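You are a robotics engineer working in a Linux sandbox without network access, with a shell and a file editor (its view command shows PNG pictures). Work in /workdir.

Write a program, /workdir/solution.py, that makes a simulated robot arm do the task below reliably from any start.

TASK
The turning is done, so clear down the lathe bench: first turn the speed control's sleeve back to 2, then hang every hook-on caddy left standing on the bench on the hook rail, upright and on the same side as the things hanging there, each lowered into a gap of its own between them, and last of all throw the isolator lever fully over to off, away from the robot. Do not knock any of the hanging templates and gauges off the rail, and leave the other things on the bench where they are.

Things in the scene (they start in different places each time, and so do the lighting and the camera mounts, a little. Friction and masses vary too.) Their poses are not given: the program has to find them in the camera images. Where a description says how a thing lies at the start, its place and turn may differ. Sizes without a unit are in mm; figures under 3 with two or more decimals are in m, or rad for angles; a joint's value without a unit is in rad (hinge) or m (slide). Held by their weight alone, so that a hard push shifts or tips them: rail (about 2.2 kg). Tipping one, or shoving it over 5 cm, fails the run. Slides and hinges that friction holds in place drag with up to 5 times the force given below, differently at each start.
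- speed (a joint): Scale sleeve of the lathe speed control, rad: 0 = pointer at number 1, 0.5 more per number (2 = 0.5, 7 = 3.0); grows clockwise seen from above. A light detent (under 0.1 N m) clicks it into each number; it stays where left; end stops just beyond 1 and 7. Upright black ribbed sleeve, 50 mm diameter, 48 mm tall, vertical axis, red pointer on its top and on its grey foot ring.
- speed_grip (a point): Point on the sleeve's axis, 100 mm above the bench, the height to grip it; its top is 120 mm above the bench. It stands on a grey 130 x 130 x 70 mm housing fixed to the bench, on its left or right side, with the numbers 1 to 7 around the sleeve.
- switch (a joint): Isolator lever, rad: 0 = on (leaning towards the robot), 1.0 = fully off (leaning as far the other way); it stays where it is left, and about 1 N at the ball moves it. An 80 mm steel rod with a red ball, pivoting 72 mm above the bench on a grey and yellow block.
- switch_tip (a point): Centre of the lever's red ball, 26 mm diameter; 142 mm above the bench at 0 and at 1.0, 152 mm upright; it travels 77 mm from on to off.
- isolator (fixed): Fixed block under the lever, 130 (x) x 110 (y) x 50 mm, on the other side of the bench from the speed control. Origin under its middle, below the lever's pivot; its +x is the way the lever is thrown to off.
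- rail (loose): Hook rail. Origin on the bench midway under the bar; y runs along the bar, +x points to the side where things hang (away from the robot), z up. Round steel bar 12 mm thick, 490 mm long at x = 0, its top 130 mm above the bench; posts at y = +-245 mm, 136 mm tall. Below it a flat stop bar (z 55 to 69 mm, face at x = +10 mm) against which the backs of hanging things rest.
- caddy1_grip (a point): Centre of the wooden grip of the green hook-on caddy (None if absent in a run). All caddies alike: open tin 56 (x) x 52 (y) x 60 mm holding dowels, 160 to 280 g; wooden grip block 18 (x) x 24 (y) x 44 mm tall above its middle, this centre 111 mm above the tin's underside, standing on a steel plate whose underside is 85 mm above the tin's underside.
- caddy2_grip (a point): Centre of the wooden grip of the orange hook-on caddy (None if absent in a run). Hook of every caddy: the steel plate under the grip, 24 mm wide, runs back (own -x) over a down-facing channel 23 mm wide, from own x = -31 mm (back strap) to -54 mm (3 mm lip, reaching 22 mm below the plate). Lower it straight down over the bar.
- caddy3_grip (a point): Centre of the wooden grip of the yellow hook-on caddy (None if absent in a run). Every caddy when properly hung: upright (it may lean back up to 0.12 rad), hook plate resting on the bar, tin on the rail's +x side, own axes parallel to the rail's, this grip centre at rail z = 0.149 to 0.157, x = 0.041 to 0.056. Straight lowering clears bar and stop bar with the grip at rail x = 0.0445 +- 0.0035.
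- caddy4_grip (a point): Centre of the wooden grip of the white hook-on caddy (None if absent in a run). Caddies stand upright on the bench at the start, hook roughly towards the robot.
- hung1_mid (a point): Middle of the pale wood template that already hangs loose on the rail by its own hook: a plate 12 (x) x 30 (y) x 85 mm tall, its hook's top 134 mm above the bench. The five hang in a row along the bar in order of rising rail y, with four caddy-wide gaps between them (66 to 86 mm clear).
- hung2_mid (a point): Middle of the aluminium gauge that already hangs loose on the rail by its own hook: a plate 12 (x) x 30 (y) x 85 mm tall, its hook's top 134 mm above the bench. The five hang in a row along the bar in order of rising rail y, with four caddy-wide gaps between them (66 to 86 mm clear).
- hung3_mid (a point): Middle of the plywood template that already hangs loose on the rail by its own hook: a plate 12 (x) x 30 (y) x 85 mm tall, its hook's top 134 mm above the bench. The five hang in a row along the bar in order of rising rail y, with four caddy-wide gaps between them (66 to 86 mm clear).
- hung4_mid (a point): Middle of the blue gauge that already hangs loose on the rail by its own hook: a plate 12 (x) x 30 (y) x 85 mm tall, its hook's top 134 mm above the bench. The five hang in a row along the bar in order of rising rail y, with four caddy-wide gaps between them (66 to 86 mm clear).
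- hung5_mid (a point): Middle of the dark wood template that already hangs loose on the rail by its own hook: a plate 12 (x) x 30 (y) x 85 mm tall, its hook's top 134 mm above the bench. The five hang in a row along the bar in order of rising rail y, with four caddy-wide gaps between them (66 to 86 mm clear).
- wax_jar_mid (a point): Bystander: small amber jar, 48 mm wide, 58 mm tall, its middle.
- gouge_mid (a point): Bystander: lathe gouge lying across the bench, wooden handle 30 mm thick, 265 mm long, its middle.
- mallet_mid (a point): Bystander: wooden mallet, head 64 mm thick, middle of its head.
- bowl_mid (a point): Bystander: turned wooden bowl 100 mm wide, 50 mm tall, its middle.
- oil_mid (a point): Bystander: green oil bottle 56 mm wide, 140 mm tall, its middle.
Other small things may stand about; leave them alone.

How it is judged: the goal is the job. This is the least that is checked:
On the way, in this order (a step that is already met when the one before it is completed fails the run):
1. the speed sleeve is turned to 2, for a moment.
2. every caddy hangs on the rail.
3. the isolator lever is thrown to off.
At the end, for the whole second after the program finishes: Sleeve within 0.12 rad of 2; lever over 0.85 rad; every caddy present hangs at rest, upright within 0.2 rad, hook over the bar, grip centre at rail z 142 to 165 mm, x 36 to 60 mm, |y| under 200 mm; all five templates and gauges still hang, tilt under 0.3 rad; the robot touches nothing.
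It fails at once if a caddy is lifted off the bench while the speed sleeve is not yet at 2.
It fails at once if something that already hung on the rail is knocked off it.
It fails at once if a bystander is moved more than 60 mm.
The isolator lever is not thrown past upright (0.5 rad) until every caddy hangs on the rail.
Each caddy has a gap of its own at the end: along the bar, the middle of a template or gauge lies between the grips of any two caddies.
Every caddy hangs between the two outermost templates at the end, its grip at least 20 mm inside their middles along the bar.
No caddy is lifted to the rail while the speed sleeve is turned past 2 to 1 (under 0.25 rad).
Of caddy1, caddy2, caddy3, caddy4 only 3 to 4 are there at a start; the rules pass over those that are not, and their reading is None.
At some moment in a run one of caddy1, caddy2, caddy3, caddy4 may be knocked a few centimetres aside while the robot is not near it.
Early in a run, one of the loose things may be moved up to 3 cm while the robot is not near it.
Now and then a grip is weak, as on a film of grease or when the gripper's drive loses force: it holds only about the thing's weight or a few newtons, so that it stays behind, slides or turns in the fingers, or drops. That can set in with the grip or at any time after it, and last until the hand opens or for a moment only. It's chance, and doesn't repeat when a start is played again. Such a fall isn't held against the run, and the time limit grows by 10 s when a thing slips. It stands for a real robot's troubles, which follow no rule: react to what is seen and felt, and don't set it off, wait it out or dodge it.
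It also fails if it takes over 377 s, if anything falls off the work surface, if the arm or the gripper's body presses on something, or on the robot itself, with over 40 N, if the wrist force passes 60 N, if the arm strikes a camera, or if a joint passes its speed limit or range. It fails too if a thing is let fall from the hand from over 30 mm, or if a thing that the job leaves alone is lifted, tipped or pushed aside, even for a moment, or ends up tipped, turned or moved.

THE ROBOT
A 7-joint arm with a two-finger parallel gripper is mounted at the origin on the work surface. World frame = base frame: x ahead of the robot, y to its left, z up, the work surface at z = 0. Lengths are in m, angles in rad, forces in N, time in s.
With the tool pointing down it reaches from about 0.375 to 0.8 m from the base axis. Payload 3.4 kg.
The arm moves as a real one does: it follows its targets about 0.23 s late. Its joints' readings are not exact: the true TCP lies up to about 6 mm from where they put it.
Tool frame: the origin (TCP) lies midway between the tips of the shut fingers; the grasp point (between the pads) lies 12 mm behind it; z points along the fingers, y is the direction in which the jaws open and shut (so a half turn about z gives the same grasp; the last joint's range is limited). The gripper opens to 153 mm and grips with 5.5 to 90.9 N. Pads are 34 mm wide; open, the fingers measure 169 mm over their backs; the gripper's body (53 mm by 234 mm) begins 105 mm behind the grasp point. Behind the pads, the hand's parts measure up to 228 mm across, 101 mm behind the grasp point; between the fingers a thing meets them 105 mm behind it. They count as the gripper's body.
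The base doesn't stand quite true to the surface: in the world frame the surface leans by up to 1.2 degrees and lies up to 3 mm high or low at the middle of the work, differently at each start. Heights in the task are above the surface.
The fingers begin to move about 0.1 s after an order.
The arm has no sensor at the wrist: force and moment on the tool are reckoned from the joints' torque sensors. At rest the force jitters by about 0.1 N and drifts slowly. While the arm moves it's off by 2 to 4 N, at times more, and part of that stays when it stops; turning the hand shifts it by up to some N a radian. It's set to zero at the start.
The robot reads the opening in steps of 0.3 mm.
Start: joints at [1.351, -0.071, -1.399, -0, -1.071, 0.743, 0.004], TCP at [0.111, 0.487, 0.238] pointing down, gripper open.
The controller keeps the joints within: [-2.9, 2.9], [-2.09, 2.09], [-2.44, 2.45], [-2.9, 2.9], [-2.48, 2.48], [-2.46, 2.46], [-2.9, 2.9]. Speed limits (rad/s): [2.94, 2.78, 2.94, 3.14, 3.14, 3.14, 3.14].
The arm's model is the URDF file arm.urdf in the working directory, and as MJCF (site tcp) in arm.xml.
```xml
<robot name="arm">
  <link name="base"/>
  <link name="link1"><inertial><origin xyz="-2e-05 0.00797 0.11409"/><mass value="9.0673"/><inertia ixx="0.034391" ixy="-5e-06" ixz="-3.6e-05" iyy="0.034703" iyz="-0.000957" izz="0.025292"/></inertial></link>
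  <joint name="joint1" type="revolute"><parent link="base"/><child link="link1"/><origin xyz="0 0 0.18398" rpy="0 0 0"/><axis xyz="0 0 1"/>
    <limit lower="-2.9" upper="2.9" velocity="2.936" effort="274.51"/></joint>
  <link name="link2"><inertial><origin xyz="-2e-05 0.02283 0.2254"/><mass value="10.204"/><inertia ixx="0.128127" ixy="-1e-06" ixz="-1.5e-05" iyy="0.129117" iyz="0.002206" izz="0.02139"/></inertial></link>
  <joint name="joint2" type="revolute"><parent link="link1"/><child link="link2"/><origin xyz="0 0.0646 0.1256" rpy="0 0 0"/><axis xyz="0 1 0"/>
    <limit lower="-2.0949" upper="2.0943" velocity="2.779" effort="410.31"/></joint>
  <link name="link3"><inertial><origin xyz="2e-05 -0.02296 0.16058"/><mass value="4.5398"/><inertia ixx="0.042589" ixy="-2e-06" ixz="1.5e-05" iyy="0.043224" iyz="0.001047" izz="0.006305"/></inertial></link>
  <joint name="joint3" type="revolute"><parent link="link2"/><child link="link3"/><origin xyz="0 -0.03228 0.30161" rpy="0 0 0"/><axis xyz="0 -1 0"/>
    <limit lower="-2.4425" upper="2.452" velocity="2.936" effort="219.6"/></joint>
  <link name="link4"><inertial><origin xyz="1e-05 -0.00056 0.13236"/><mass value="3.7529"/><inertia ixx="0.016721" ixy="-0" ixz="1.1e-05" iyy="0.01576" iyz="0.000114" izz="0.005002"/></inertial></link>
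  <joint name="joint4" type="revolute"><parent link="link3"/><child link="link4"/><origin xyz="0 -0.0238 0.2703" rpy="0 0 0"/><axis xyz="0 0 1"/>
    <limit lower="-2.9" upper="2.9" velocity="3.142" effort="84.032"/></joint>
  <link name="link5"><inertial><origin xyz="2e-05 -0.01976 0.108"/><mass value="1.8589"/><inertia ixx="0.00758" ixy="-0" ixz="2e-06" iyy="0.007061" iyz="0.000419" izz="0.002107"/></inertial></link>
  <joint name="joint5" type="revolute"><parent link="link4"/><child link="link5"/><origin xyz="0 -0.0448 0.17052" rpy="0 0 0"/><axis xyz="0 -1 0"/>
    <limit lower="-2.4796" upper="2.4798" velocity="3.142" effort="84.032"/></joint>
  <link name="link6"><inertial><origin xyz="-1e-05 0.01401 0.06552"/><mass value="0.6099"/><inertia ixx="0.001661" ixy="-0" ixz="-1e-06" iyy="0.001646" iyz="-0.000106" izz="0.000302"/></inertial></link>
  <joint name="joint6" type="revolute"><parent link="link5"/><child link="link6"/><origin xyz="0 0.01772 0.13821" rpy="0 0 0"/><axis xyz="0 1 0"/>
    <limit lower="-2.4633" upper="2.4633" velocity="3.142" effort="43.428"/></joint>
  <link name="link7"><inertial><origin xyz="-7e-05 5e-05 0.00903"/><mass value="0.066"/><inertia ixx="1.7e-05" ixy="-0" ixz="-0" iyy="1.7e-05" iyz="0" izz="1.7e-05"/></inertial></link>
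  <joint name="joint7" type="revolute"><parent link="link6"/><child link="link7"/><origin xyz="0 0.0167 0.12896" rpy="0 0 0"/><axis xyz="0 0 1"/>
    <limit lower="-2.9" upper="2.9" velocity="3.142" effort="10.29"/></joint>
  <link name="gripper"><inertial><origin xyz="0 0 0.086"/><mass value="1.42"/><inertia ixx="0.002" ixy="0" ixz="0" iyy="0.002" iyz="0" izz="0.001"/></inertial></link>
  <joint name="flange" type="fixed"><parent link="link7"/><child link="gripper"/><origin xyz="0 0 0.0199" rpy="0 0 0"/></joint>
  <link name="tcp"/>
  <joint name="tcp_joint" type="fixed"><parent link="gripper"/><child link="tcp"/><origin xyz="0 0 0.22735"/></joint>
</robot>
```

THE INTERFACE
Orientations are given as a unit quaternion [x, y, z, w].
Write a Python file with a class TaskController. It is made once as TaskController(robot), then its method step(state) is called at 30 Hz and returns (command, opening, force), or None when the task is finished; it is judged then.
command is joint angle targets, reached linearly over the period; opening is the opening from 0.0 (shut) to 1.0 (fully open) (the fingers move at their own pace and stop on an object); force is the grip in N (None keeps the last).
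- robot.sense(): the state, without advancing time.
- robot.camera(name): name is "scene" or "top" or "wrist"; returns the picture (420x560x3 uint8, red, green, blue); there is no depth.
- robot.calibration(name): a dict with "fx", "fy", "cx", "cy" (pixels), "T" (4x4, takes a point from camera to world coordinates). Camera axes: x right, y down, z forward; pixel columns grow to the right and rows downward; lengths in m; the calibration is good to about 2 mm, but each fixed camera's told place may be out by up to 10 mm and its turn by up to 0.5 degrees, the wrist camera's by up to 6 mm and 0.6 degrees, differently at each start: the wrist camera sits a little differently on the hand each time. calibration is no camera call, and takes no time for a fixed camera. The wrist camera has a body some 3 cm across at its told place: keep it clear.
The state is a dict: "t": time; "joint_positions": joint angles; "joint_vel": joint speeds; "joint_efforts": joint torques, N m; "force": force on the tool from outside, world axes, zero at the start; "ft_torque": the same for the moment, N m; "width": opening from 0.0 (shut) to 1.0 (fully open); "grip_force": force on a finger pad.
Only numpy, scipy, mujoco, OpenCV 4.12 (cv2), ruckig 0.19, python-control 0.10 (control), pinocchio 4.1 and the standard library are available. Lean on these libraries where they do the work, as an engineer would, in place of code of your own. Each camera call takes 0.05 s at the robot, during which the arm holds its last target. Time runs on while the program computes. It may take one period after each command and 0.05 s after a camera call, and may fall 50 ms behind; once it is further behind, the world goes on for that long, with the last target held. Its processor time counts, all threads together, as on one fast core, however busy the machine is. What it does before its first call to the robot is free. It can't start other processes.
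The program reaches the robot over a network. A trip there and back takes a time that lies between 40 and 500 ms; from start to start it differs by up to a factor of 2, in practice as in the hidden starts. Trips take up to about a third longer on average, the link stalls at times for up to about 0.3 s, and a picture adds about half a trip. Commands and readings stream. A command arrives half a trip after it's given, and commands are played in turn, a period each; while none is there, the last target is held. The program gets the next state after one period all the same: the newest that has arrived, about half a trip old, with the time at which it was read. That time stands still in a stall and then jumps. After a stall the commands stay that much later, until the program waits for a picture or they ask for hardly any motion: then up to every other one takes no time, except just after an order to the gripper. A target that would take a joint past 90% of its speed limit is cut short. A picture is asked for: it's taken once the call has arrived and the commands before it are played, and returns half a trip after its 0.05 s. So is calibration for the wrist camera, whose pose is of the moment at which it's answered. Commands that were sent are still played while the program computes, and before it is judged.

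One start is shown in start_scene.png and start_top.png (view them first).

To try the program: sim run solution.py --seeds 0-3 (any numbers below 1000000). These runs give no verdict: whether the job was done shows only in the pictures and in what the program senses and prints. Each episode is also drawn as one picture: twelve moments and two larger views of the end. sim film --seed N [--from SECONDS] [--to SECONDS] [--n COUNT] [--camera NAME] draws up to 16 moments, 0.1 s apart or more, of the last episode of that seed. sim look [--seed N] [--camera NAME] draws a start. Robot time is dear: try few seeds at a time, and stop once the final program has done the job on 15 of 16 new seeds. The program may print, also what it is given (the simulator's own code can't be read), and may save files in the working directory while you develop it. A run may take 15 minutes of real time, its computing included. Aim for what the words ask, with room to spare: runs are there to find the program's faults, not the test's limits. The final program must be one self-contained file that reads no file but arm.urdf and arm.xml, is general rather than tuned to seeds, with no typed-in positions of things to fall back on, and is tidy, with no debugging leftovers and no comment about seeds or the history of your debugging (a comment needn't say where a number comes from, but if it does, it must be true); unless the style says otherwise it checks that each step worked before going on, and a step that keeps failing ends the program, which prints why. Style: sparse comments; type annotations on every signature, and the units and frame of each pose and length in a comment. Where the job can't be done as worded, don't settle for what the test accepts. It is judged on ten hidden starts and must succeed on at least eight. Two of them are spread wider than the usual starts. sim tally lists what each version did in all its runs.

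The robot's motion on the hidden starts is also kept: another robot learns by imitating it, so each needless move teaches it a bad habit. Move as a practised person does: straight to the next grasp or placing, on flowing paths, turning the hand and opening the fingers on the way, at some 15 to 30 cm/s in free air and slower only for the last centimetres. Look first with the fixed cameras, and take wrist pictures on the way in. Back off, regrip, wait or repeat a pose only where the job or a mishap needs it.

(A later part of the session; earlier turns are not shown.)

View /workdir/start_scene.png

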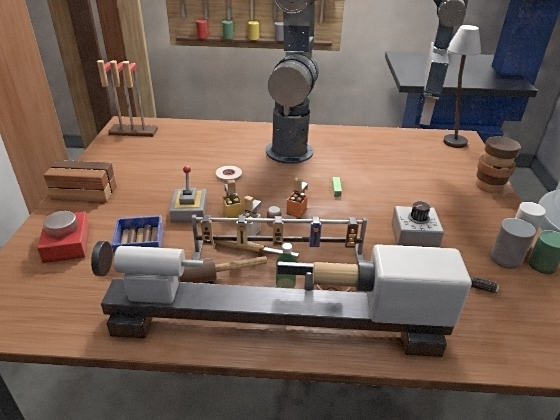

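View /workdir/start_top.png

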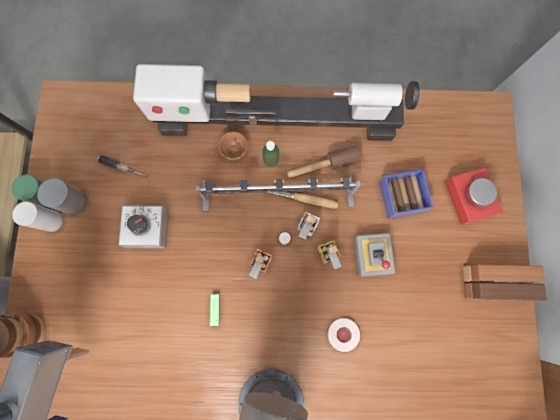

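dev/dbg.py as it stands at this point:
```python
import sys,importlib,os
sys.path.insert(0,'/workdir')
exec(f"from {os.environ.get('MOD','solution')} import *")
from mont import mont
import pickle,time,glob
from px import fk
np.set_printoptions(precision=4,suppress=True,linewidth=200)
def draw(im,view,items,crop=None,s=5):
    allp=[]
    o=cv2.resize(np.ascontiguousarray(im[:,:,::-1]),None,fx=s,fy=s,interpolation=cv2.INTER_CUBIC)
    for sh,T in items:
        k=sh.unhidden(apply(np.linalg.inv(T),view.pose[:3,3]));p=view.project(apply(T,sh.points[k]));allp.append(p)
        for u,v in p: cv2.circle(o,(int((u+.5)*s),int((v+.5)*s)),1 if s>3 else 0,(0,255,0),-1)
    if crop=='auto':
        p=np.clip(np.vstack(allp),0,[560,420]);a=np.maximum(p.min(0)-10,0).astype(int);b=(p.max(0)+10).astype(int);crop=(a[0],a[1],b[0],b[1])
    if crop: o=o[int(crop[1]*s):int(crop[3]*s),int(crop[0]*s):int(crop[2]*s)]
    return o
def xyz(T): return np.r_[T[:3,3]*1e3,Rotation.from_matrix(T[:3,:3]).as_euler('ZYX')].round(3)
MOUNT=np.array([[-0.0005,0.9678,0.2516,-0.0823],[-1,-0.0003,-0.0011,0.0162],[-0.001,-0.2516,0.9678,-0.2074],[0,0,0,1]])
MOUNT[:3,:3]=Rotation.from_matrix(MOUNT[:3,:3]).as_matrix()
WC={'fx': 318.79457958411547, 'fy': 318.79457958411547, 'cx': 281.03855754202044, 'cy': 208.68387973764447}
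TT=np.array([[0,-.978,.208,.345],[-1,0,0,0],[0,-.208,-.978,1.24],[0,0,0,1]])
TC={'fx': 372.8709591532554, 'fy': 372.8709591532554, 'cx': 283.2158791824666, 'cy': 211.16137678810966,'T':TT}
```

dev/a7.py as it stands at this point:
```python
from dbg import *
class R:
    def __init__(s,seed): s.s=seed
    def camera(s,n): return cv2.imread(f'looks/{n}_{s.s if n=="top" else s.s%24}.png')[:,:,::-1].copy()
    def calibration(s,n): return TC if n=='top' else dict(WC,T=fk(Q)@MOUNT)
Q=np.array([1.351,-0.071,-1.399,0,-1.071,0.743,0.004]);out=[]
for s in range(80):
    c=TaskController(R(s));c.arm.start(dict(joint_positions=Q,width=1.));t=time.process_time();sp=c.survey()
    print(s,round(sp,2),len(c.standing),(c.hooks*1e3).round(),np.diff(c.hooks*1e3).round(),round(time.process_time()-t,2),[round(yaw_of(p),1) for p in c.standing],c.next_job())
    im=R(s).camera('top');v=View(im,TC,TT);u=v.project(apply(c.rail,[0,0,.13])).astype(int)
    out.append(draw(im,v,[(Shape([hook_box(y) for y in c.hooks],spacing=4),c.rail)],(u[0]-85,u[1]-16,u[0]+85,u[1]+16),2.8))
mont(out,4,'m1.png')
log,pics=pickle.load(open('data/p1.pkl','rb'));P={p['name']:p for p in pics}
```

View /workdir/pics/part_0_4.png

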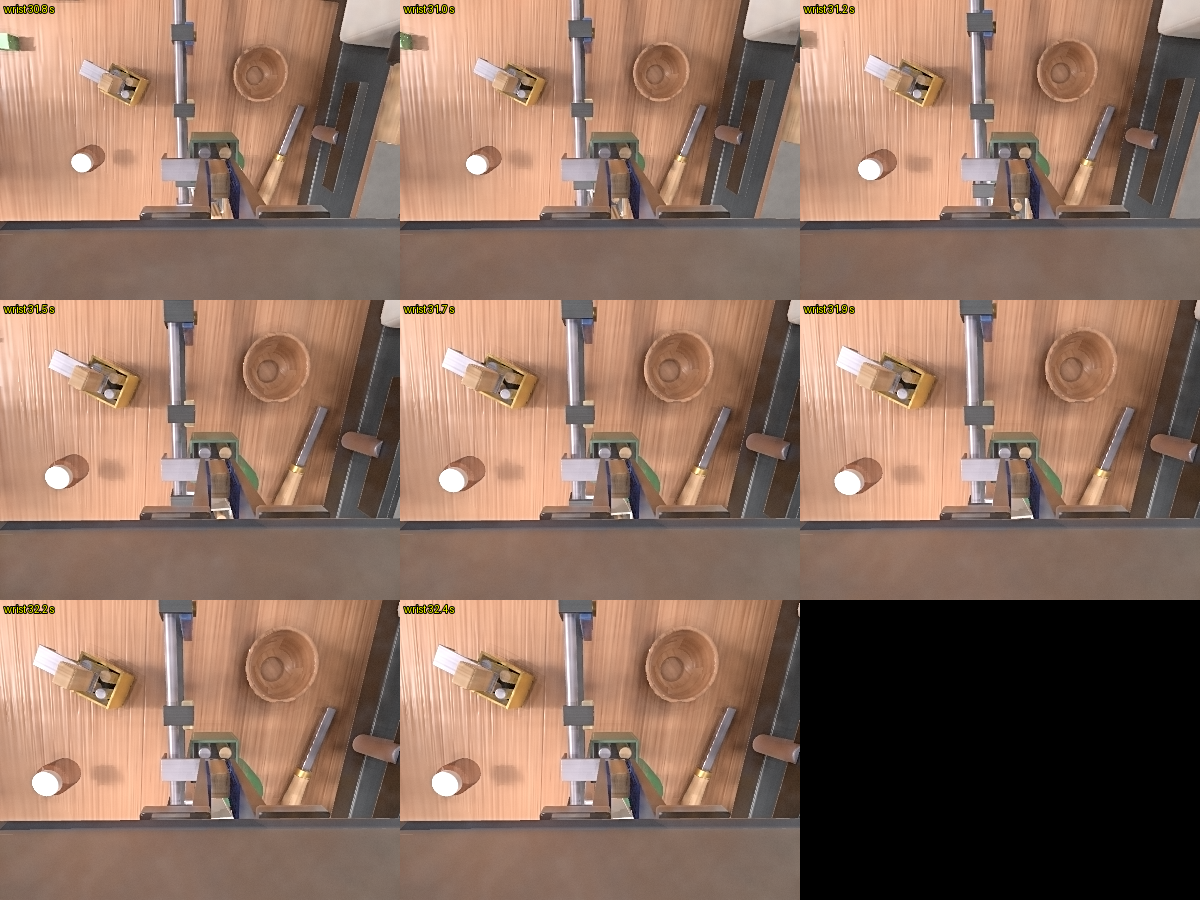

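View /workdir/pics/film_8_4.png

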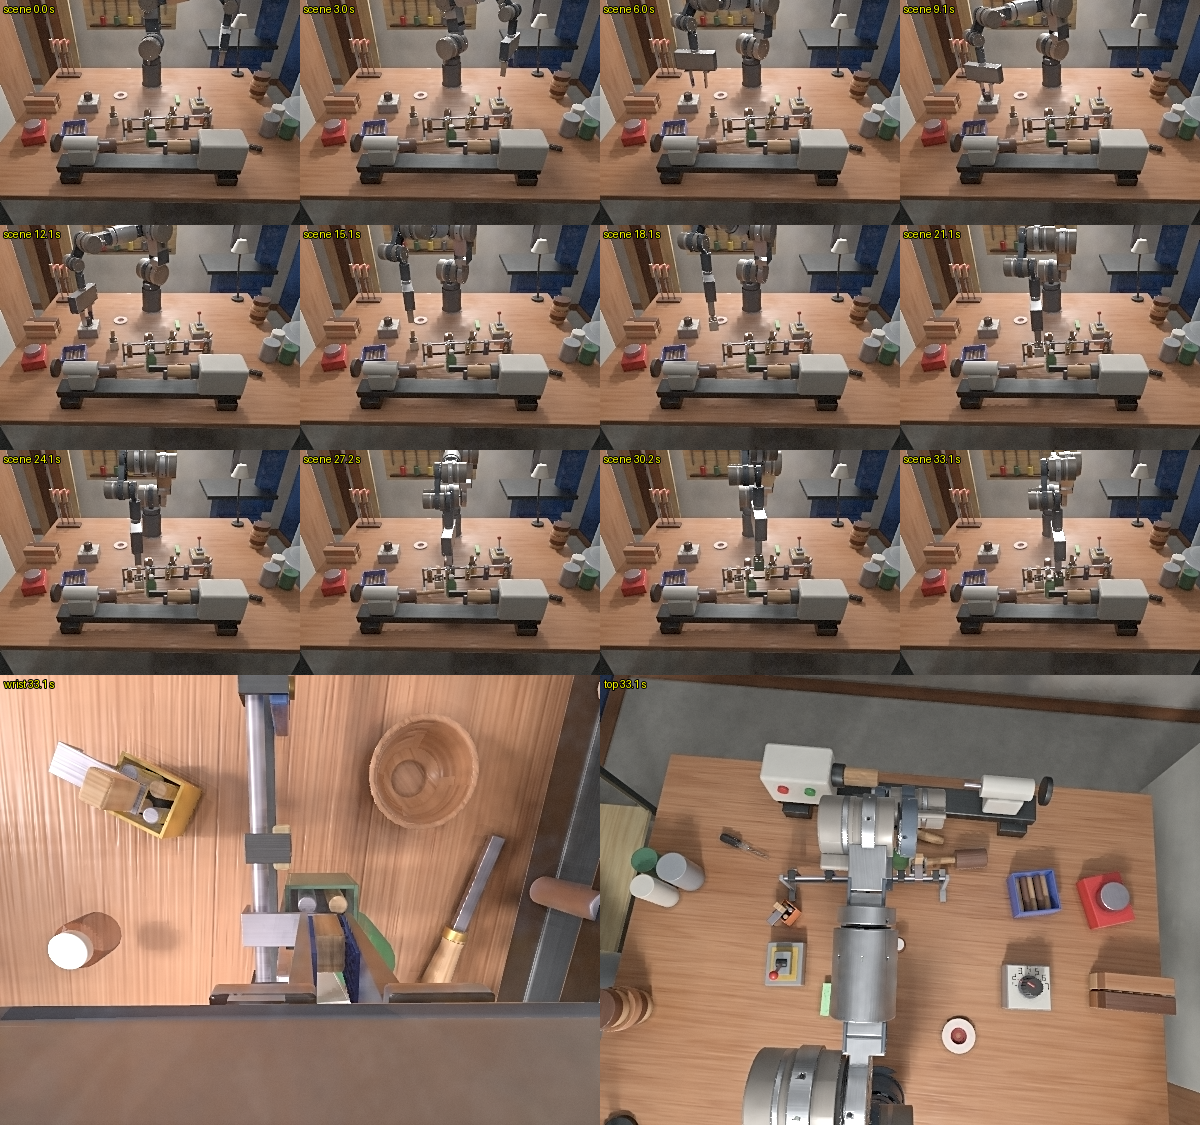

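```bash
cd /workdir; for s in $(seq 80 159); do f=$(sim look --seed $s --camera top | awk '{print $2}'); mv $f dev/looks/top_$s.png; done; cd dev; cat > a10.py <<'E'
from dbg import *
class R:
    def __init__(s,seed): s.s=seed
    def camera(s,n): return cv2.imread(f'looks/{n}_{s.s if n=="top" else s.s%24}.png')[:,:,::-1].copy()
    def calibration(s,n): return TC if n=='top' else dict(WC,T=fk(Q)@MOUNT)
Q=np.array([1.351,-0.071,-1.399,0,-1.071,0.743,0.004]);out=[];rows=[]
def circ(r,z): a=np.linspace(0,2*np.pi,13);p=np.c_[r*np.cos(a),r*np.sin(a),0*a+z];return list(zip(p,p[1:]))
for s in range(160):
    c=TaskController(R(s));c.arm.start(dict(joint_positions=Q,width=1.))
    try: c.survey()
    except Failure as f: print(s,f);continue
    im=R(s).camera('top');v=View(im,TC,TT);r,g,b=cv2.split(im.astype(np.float32)+8);v.layers['green']=ramp((g-np.maximum(r,b))/g,-.05,.1)
    p,q=v.search([('white',1,140,[(-9,9,-9,9)]),('green',1,90,ring(22,22,5))],c.rail@pose_of((.05,0,0)),(.25,.35),np.zeros(1),.002)[0]
    l=(np.linalg.inv(c.rail)@p)[:2,3]*1e3;ys=(c.hooks[1:]+c.hooks[:-1])*500
    cl=np.hypot(np.maximum(abs(l[0]-42)-30,0),np.maximum(abs(l[1]-ys)-26,0))-28
    rows.append((cl.min(),s,l.round(),round(q,2),len(c.standing),cl.round(),xyz(c.rail)[0].round(),[xyz(np.linalg.inv(c.rail)@k)[:2].round() for k in c.standing if (np.linalg.inv(c.rail)@k)[0,3]>-.06]))
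    u=v.project(apply(c.rail,[0.05,0,.1])).astype(int);o=draw(im,v,[(Shape([],circ(14,140)+circ(28,0),3),p)]+[(Shape([(12,72,y-26,y+26,45,45)],spacing=8),c.rail) for y in ys],(u[0]-85,u[1]-30,u[0]+85,u[1]+30),3.01).copy();cv2.putText(o,str(s),(3,15),0,.5,(255,255,255));out.append((cl.min(),o))
rows.sort(key=lambda r:r[0]);[print(*r) for r in rows[:25]];print(np.sort([r[3] for r in rows])[:10]);print([(r[1],r[-1]) for r in rows if r[-1]]);print(np.sort([r[6] for r in rows])[[0,1,2,-3,-2,-1]])
out.sort(key=lambda r:r[0]);mont([o for _,o in out[:24]],4,'m1.png')
E
python a10.py
```

View /workdir/dev/m1.png

```text
-28.0 127 [ 70. -68.] 0.74 4 [ 39. -28.  65. 172.] 652.0 []
-26.000000000000156 90 [ 74. -50.] 0.68 4 [ 52. -26.  46. 151.] 655.0 []
-16.000000000000043 42 [ 84. -72.] 0.77 3 [ 38. -16.  71. 175.] 646.0 []
-15.999999999999815 126 [84. 62.] 0.5 3 [166.  62. -16.  47.] 604.0 []
-13.999999999999929 48 [86. 74.] 0.71 4 [185.  76. -14.  35.] 677.0 []
-10.081448080843046 4 [  78. -100.] 0.87 4 [  8. -10.  95. 201.] 645.0 []
-9.999999999999915 110 [90. 62.] 0.82 4 [169.  62. -10.  46.] 648.0 []
-6.000000000000028 117 [94. 62.] 0.9 4 [165.  60.  -6.  49.] 629.0 []
-5.999999999999915 50 [94. 38.] 0.81 4 [144.  40.  -6.  73.] 654.0 []
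-5.999999999999915 118 [94. 30.] 0.83 4 [137.  35.  -6.  81.] 669.0 []
-1.9999999999999147 7 [98. 74.] 0.89 3 [180.  76.  -2.  41.] 660.0 []
2.611650421196856 5 [98. 98.] 0.9 4 [203.  95.   3.  15.] 677.0 []
4.87831512871729 24 [ 104. -124.] 0.68 3 [  5.  29. 127. 231.] 529.0 [array([  -8., -350.])]
9.186980671883347 20 [104.  92.] 0.9 4 [200. 101.   9.  21.] 671.0 []
12.75091014875072 87 [112. -22.] 0.76 3 [ 93.  13.  37. 135.] 654.0 []
18.0000000000001 141 [118. -48.] 0.88 3 [ 69.  18.  63. 162.] 653.0 []
20.0 29 [120.  76.] 0.86 3 [183.  80.  20.  51.] 670.0 []
22.991794698696665 25 [118.  -4.] 0.83 3 [110.  23.  29. 115.] 676.0 []
23.999999999999886 82 [124.  42.] 0.91 4 [152.  55.  24.  77.] 679.0 []
24.000000000000114 14 [124. -46.] 0.87 4 [ 78.  24.  61. 160.] 645.0 []
28.0 157 [128.  66.] 0.82 3 [178.  80.  28.  58.] 641.0 []
34.0 109 [134. -74.] 0.91 4 [ 59.  34.  87. 185.] 666.0 []
34.011768896505664 103 [134.  78.] 0.84 4 [193.  95.  34.  55.] 699.0 []
34.052102015789906 136 [134.  80.] 0.9 3 [199.  99.  34.  51.] 664.0 []
36.0 56 [136. -24.] 0.87 4 [ 96.  36.  56. 141.] 651.0 []
[0.36 0.49 0.5  0.5  0.5  0.5  0.53 0.53 0.54 0.54]
[(24, [array([  -8., -350.])]), (97, [array([-32., 341.]), array([-59.,  92.])]), (85, [array([-32., 312.])]), (128, [array([-11., 336.])]), (99, [array([  2., 313.])]), (73, [array([-51., 389.])]), (46, [array([ -54., -361.])]), (131, [array([-58., 317.])]), (151, [array([  -3., -338.])]), (44, [array([ -37., -319.])]), (31, [array([ -49., -361.]), array([-55., 143.])]), (140, [array([ -20., -444.])]), (77, [array([ -8., 381.])]), (142, [array([ -58., -136.])]), (84, [array([-12., 346.])]), (159, [array([ -56., -124.])]), (81, [array([ -60., -164.])]), (107, [array([107., 159.])]), (55, [array([ -24., -328.])]), (98, [array([-59.,  -5.])]), (21, [array([ -7., 324.])]), (155, [array([-41., 445.])]), (53, [array([-39., 342.])]), (113, [array([-44., 348.]), array([ 94., -31.])]), (66, [array([ 101., -159.]), array([110., -12.])]),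 (17, [array([115.,  53.])]), (62, [array([ -59., -100.])]), (106, [array([ -58., -166.])])]
[459. 484. 489. 680. 688. 699.]
```

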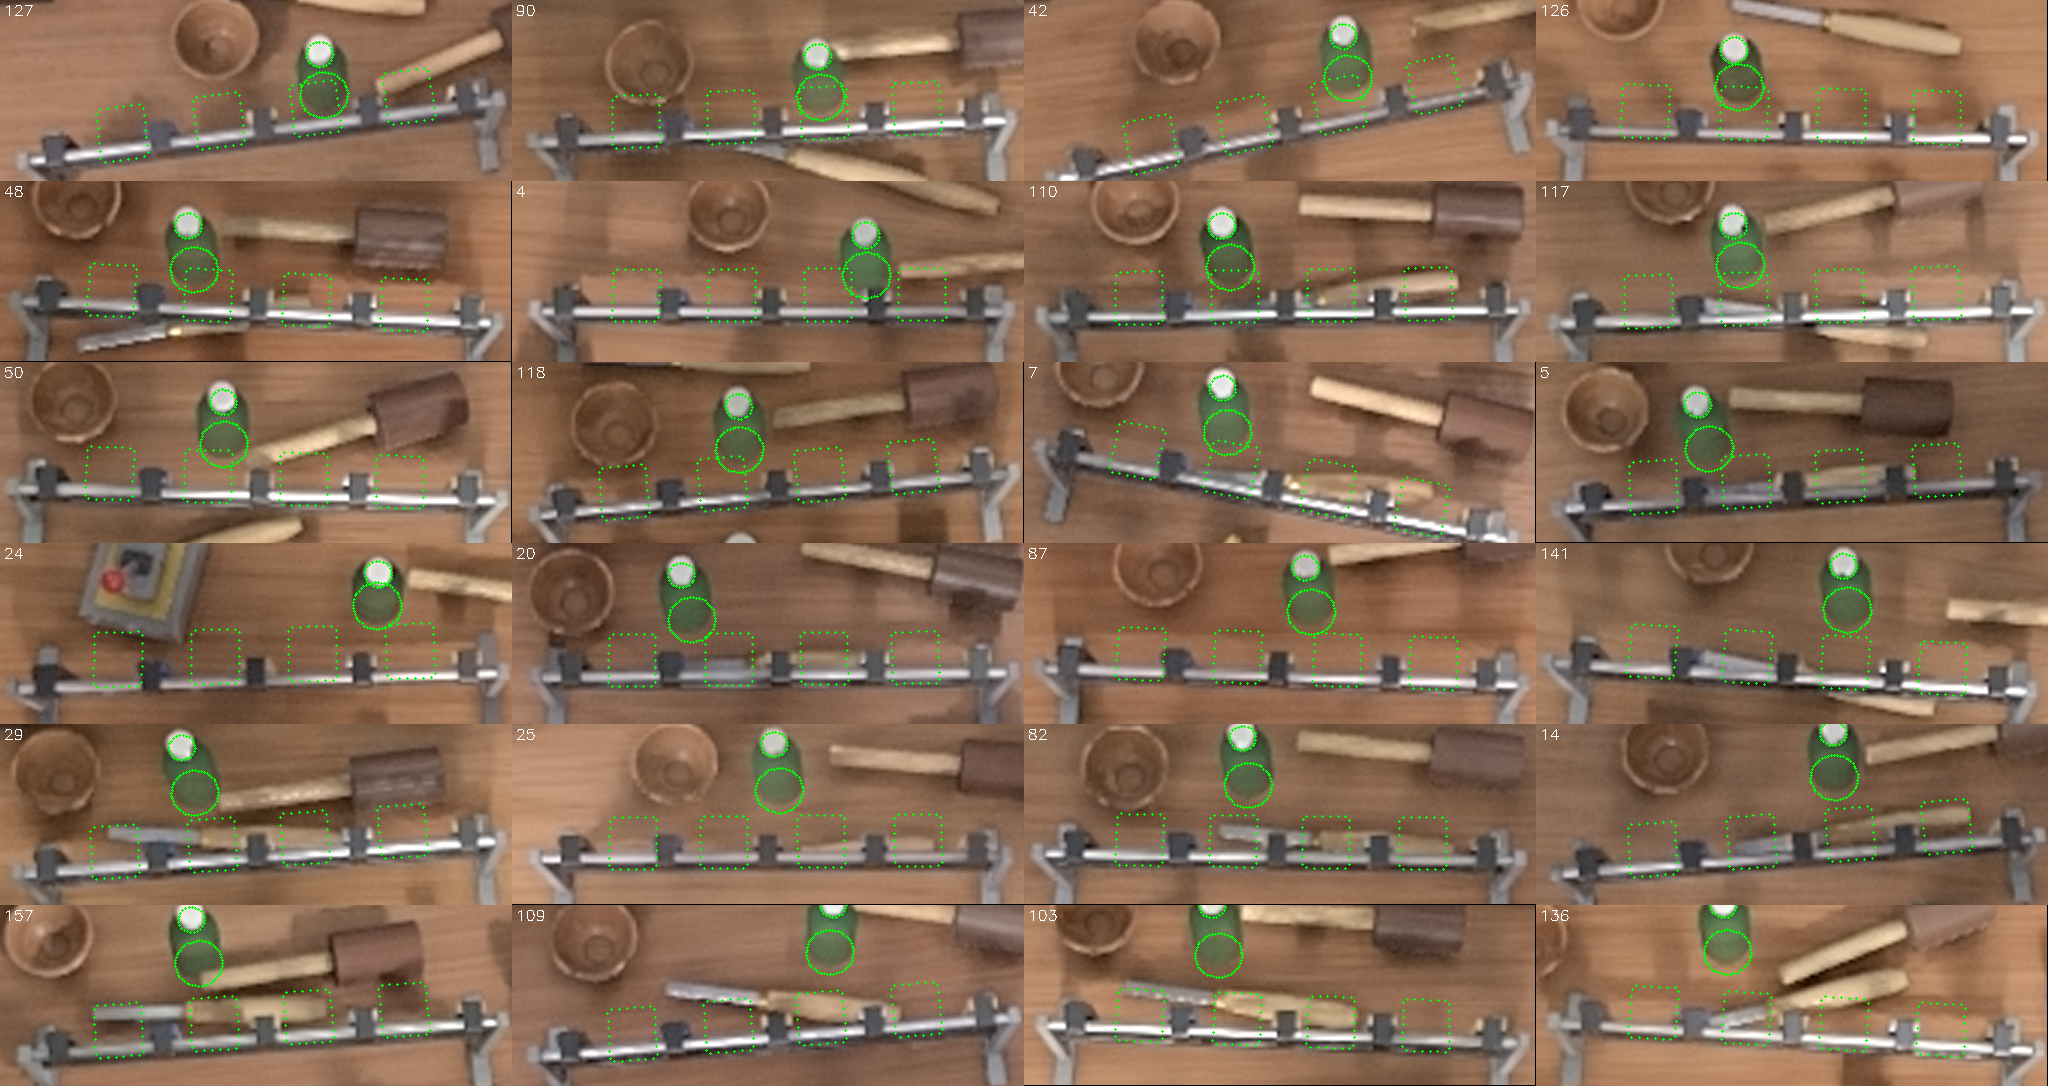

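```bash
cd /workdir/dev; cat > a11.py <<'E'
from dbg import *
class R:
    def __init__(s,seed): s.s=seed
    def camera(s,n): return cv2.imread(f'looks/{n}_{s.s if n=="top" else s.s%24}.png')[:,:,::-1].copy()
    def calibration(s,n): return TC if n=='top' else dict(WC,T=fk(Q)@MOUNT)
Q=np.array([1.351,-0.071,-1.399,0,-1.071,0.743,0.004]);out=[]
for s in range(160):
    c=TaskController(R(s));c.arm.start(dict(joint_positions=Q,width=1.));c.survey()
    im=R(s).camera('top');v=View(im,TC,TT);o=v.plan(np.ascontiguousarray(im[:,:,::-1]),c.rail,np.arange(130,10,-1.4)*MM,np.arange(215,-215,-1.4)*MM,.047)
    for y in (c.hooks[1:]+c.hooks[:-1])*500: cv2.rectangle(o,(int((215-y-26)/1.4),int((130-72)/1.4)),(int((215-y+26)/1.4),100),(0,255,0))
    cv2.putText(o,str(s),(3,12),0,.45,(255,255,255));o[-2:]=0;o[:,-3:]=0;out.append(o)
mont(out,8,'m1.png')
E
python a11.py
```

View /workdir/dev/m1.png

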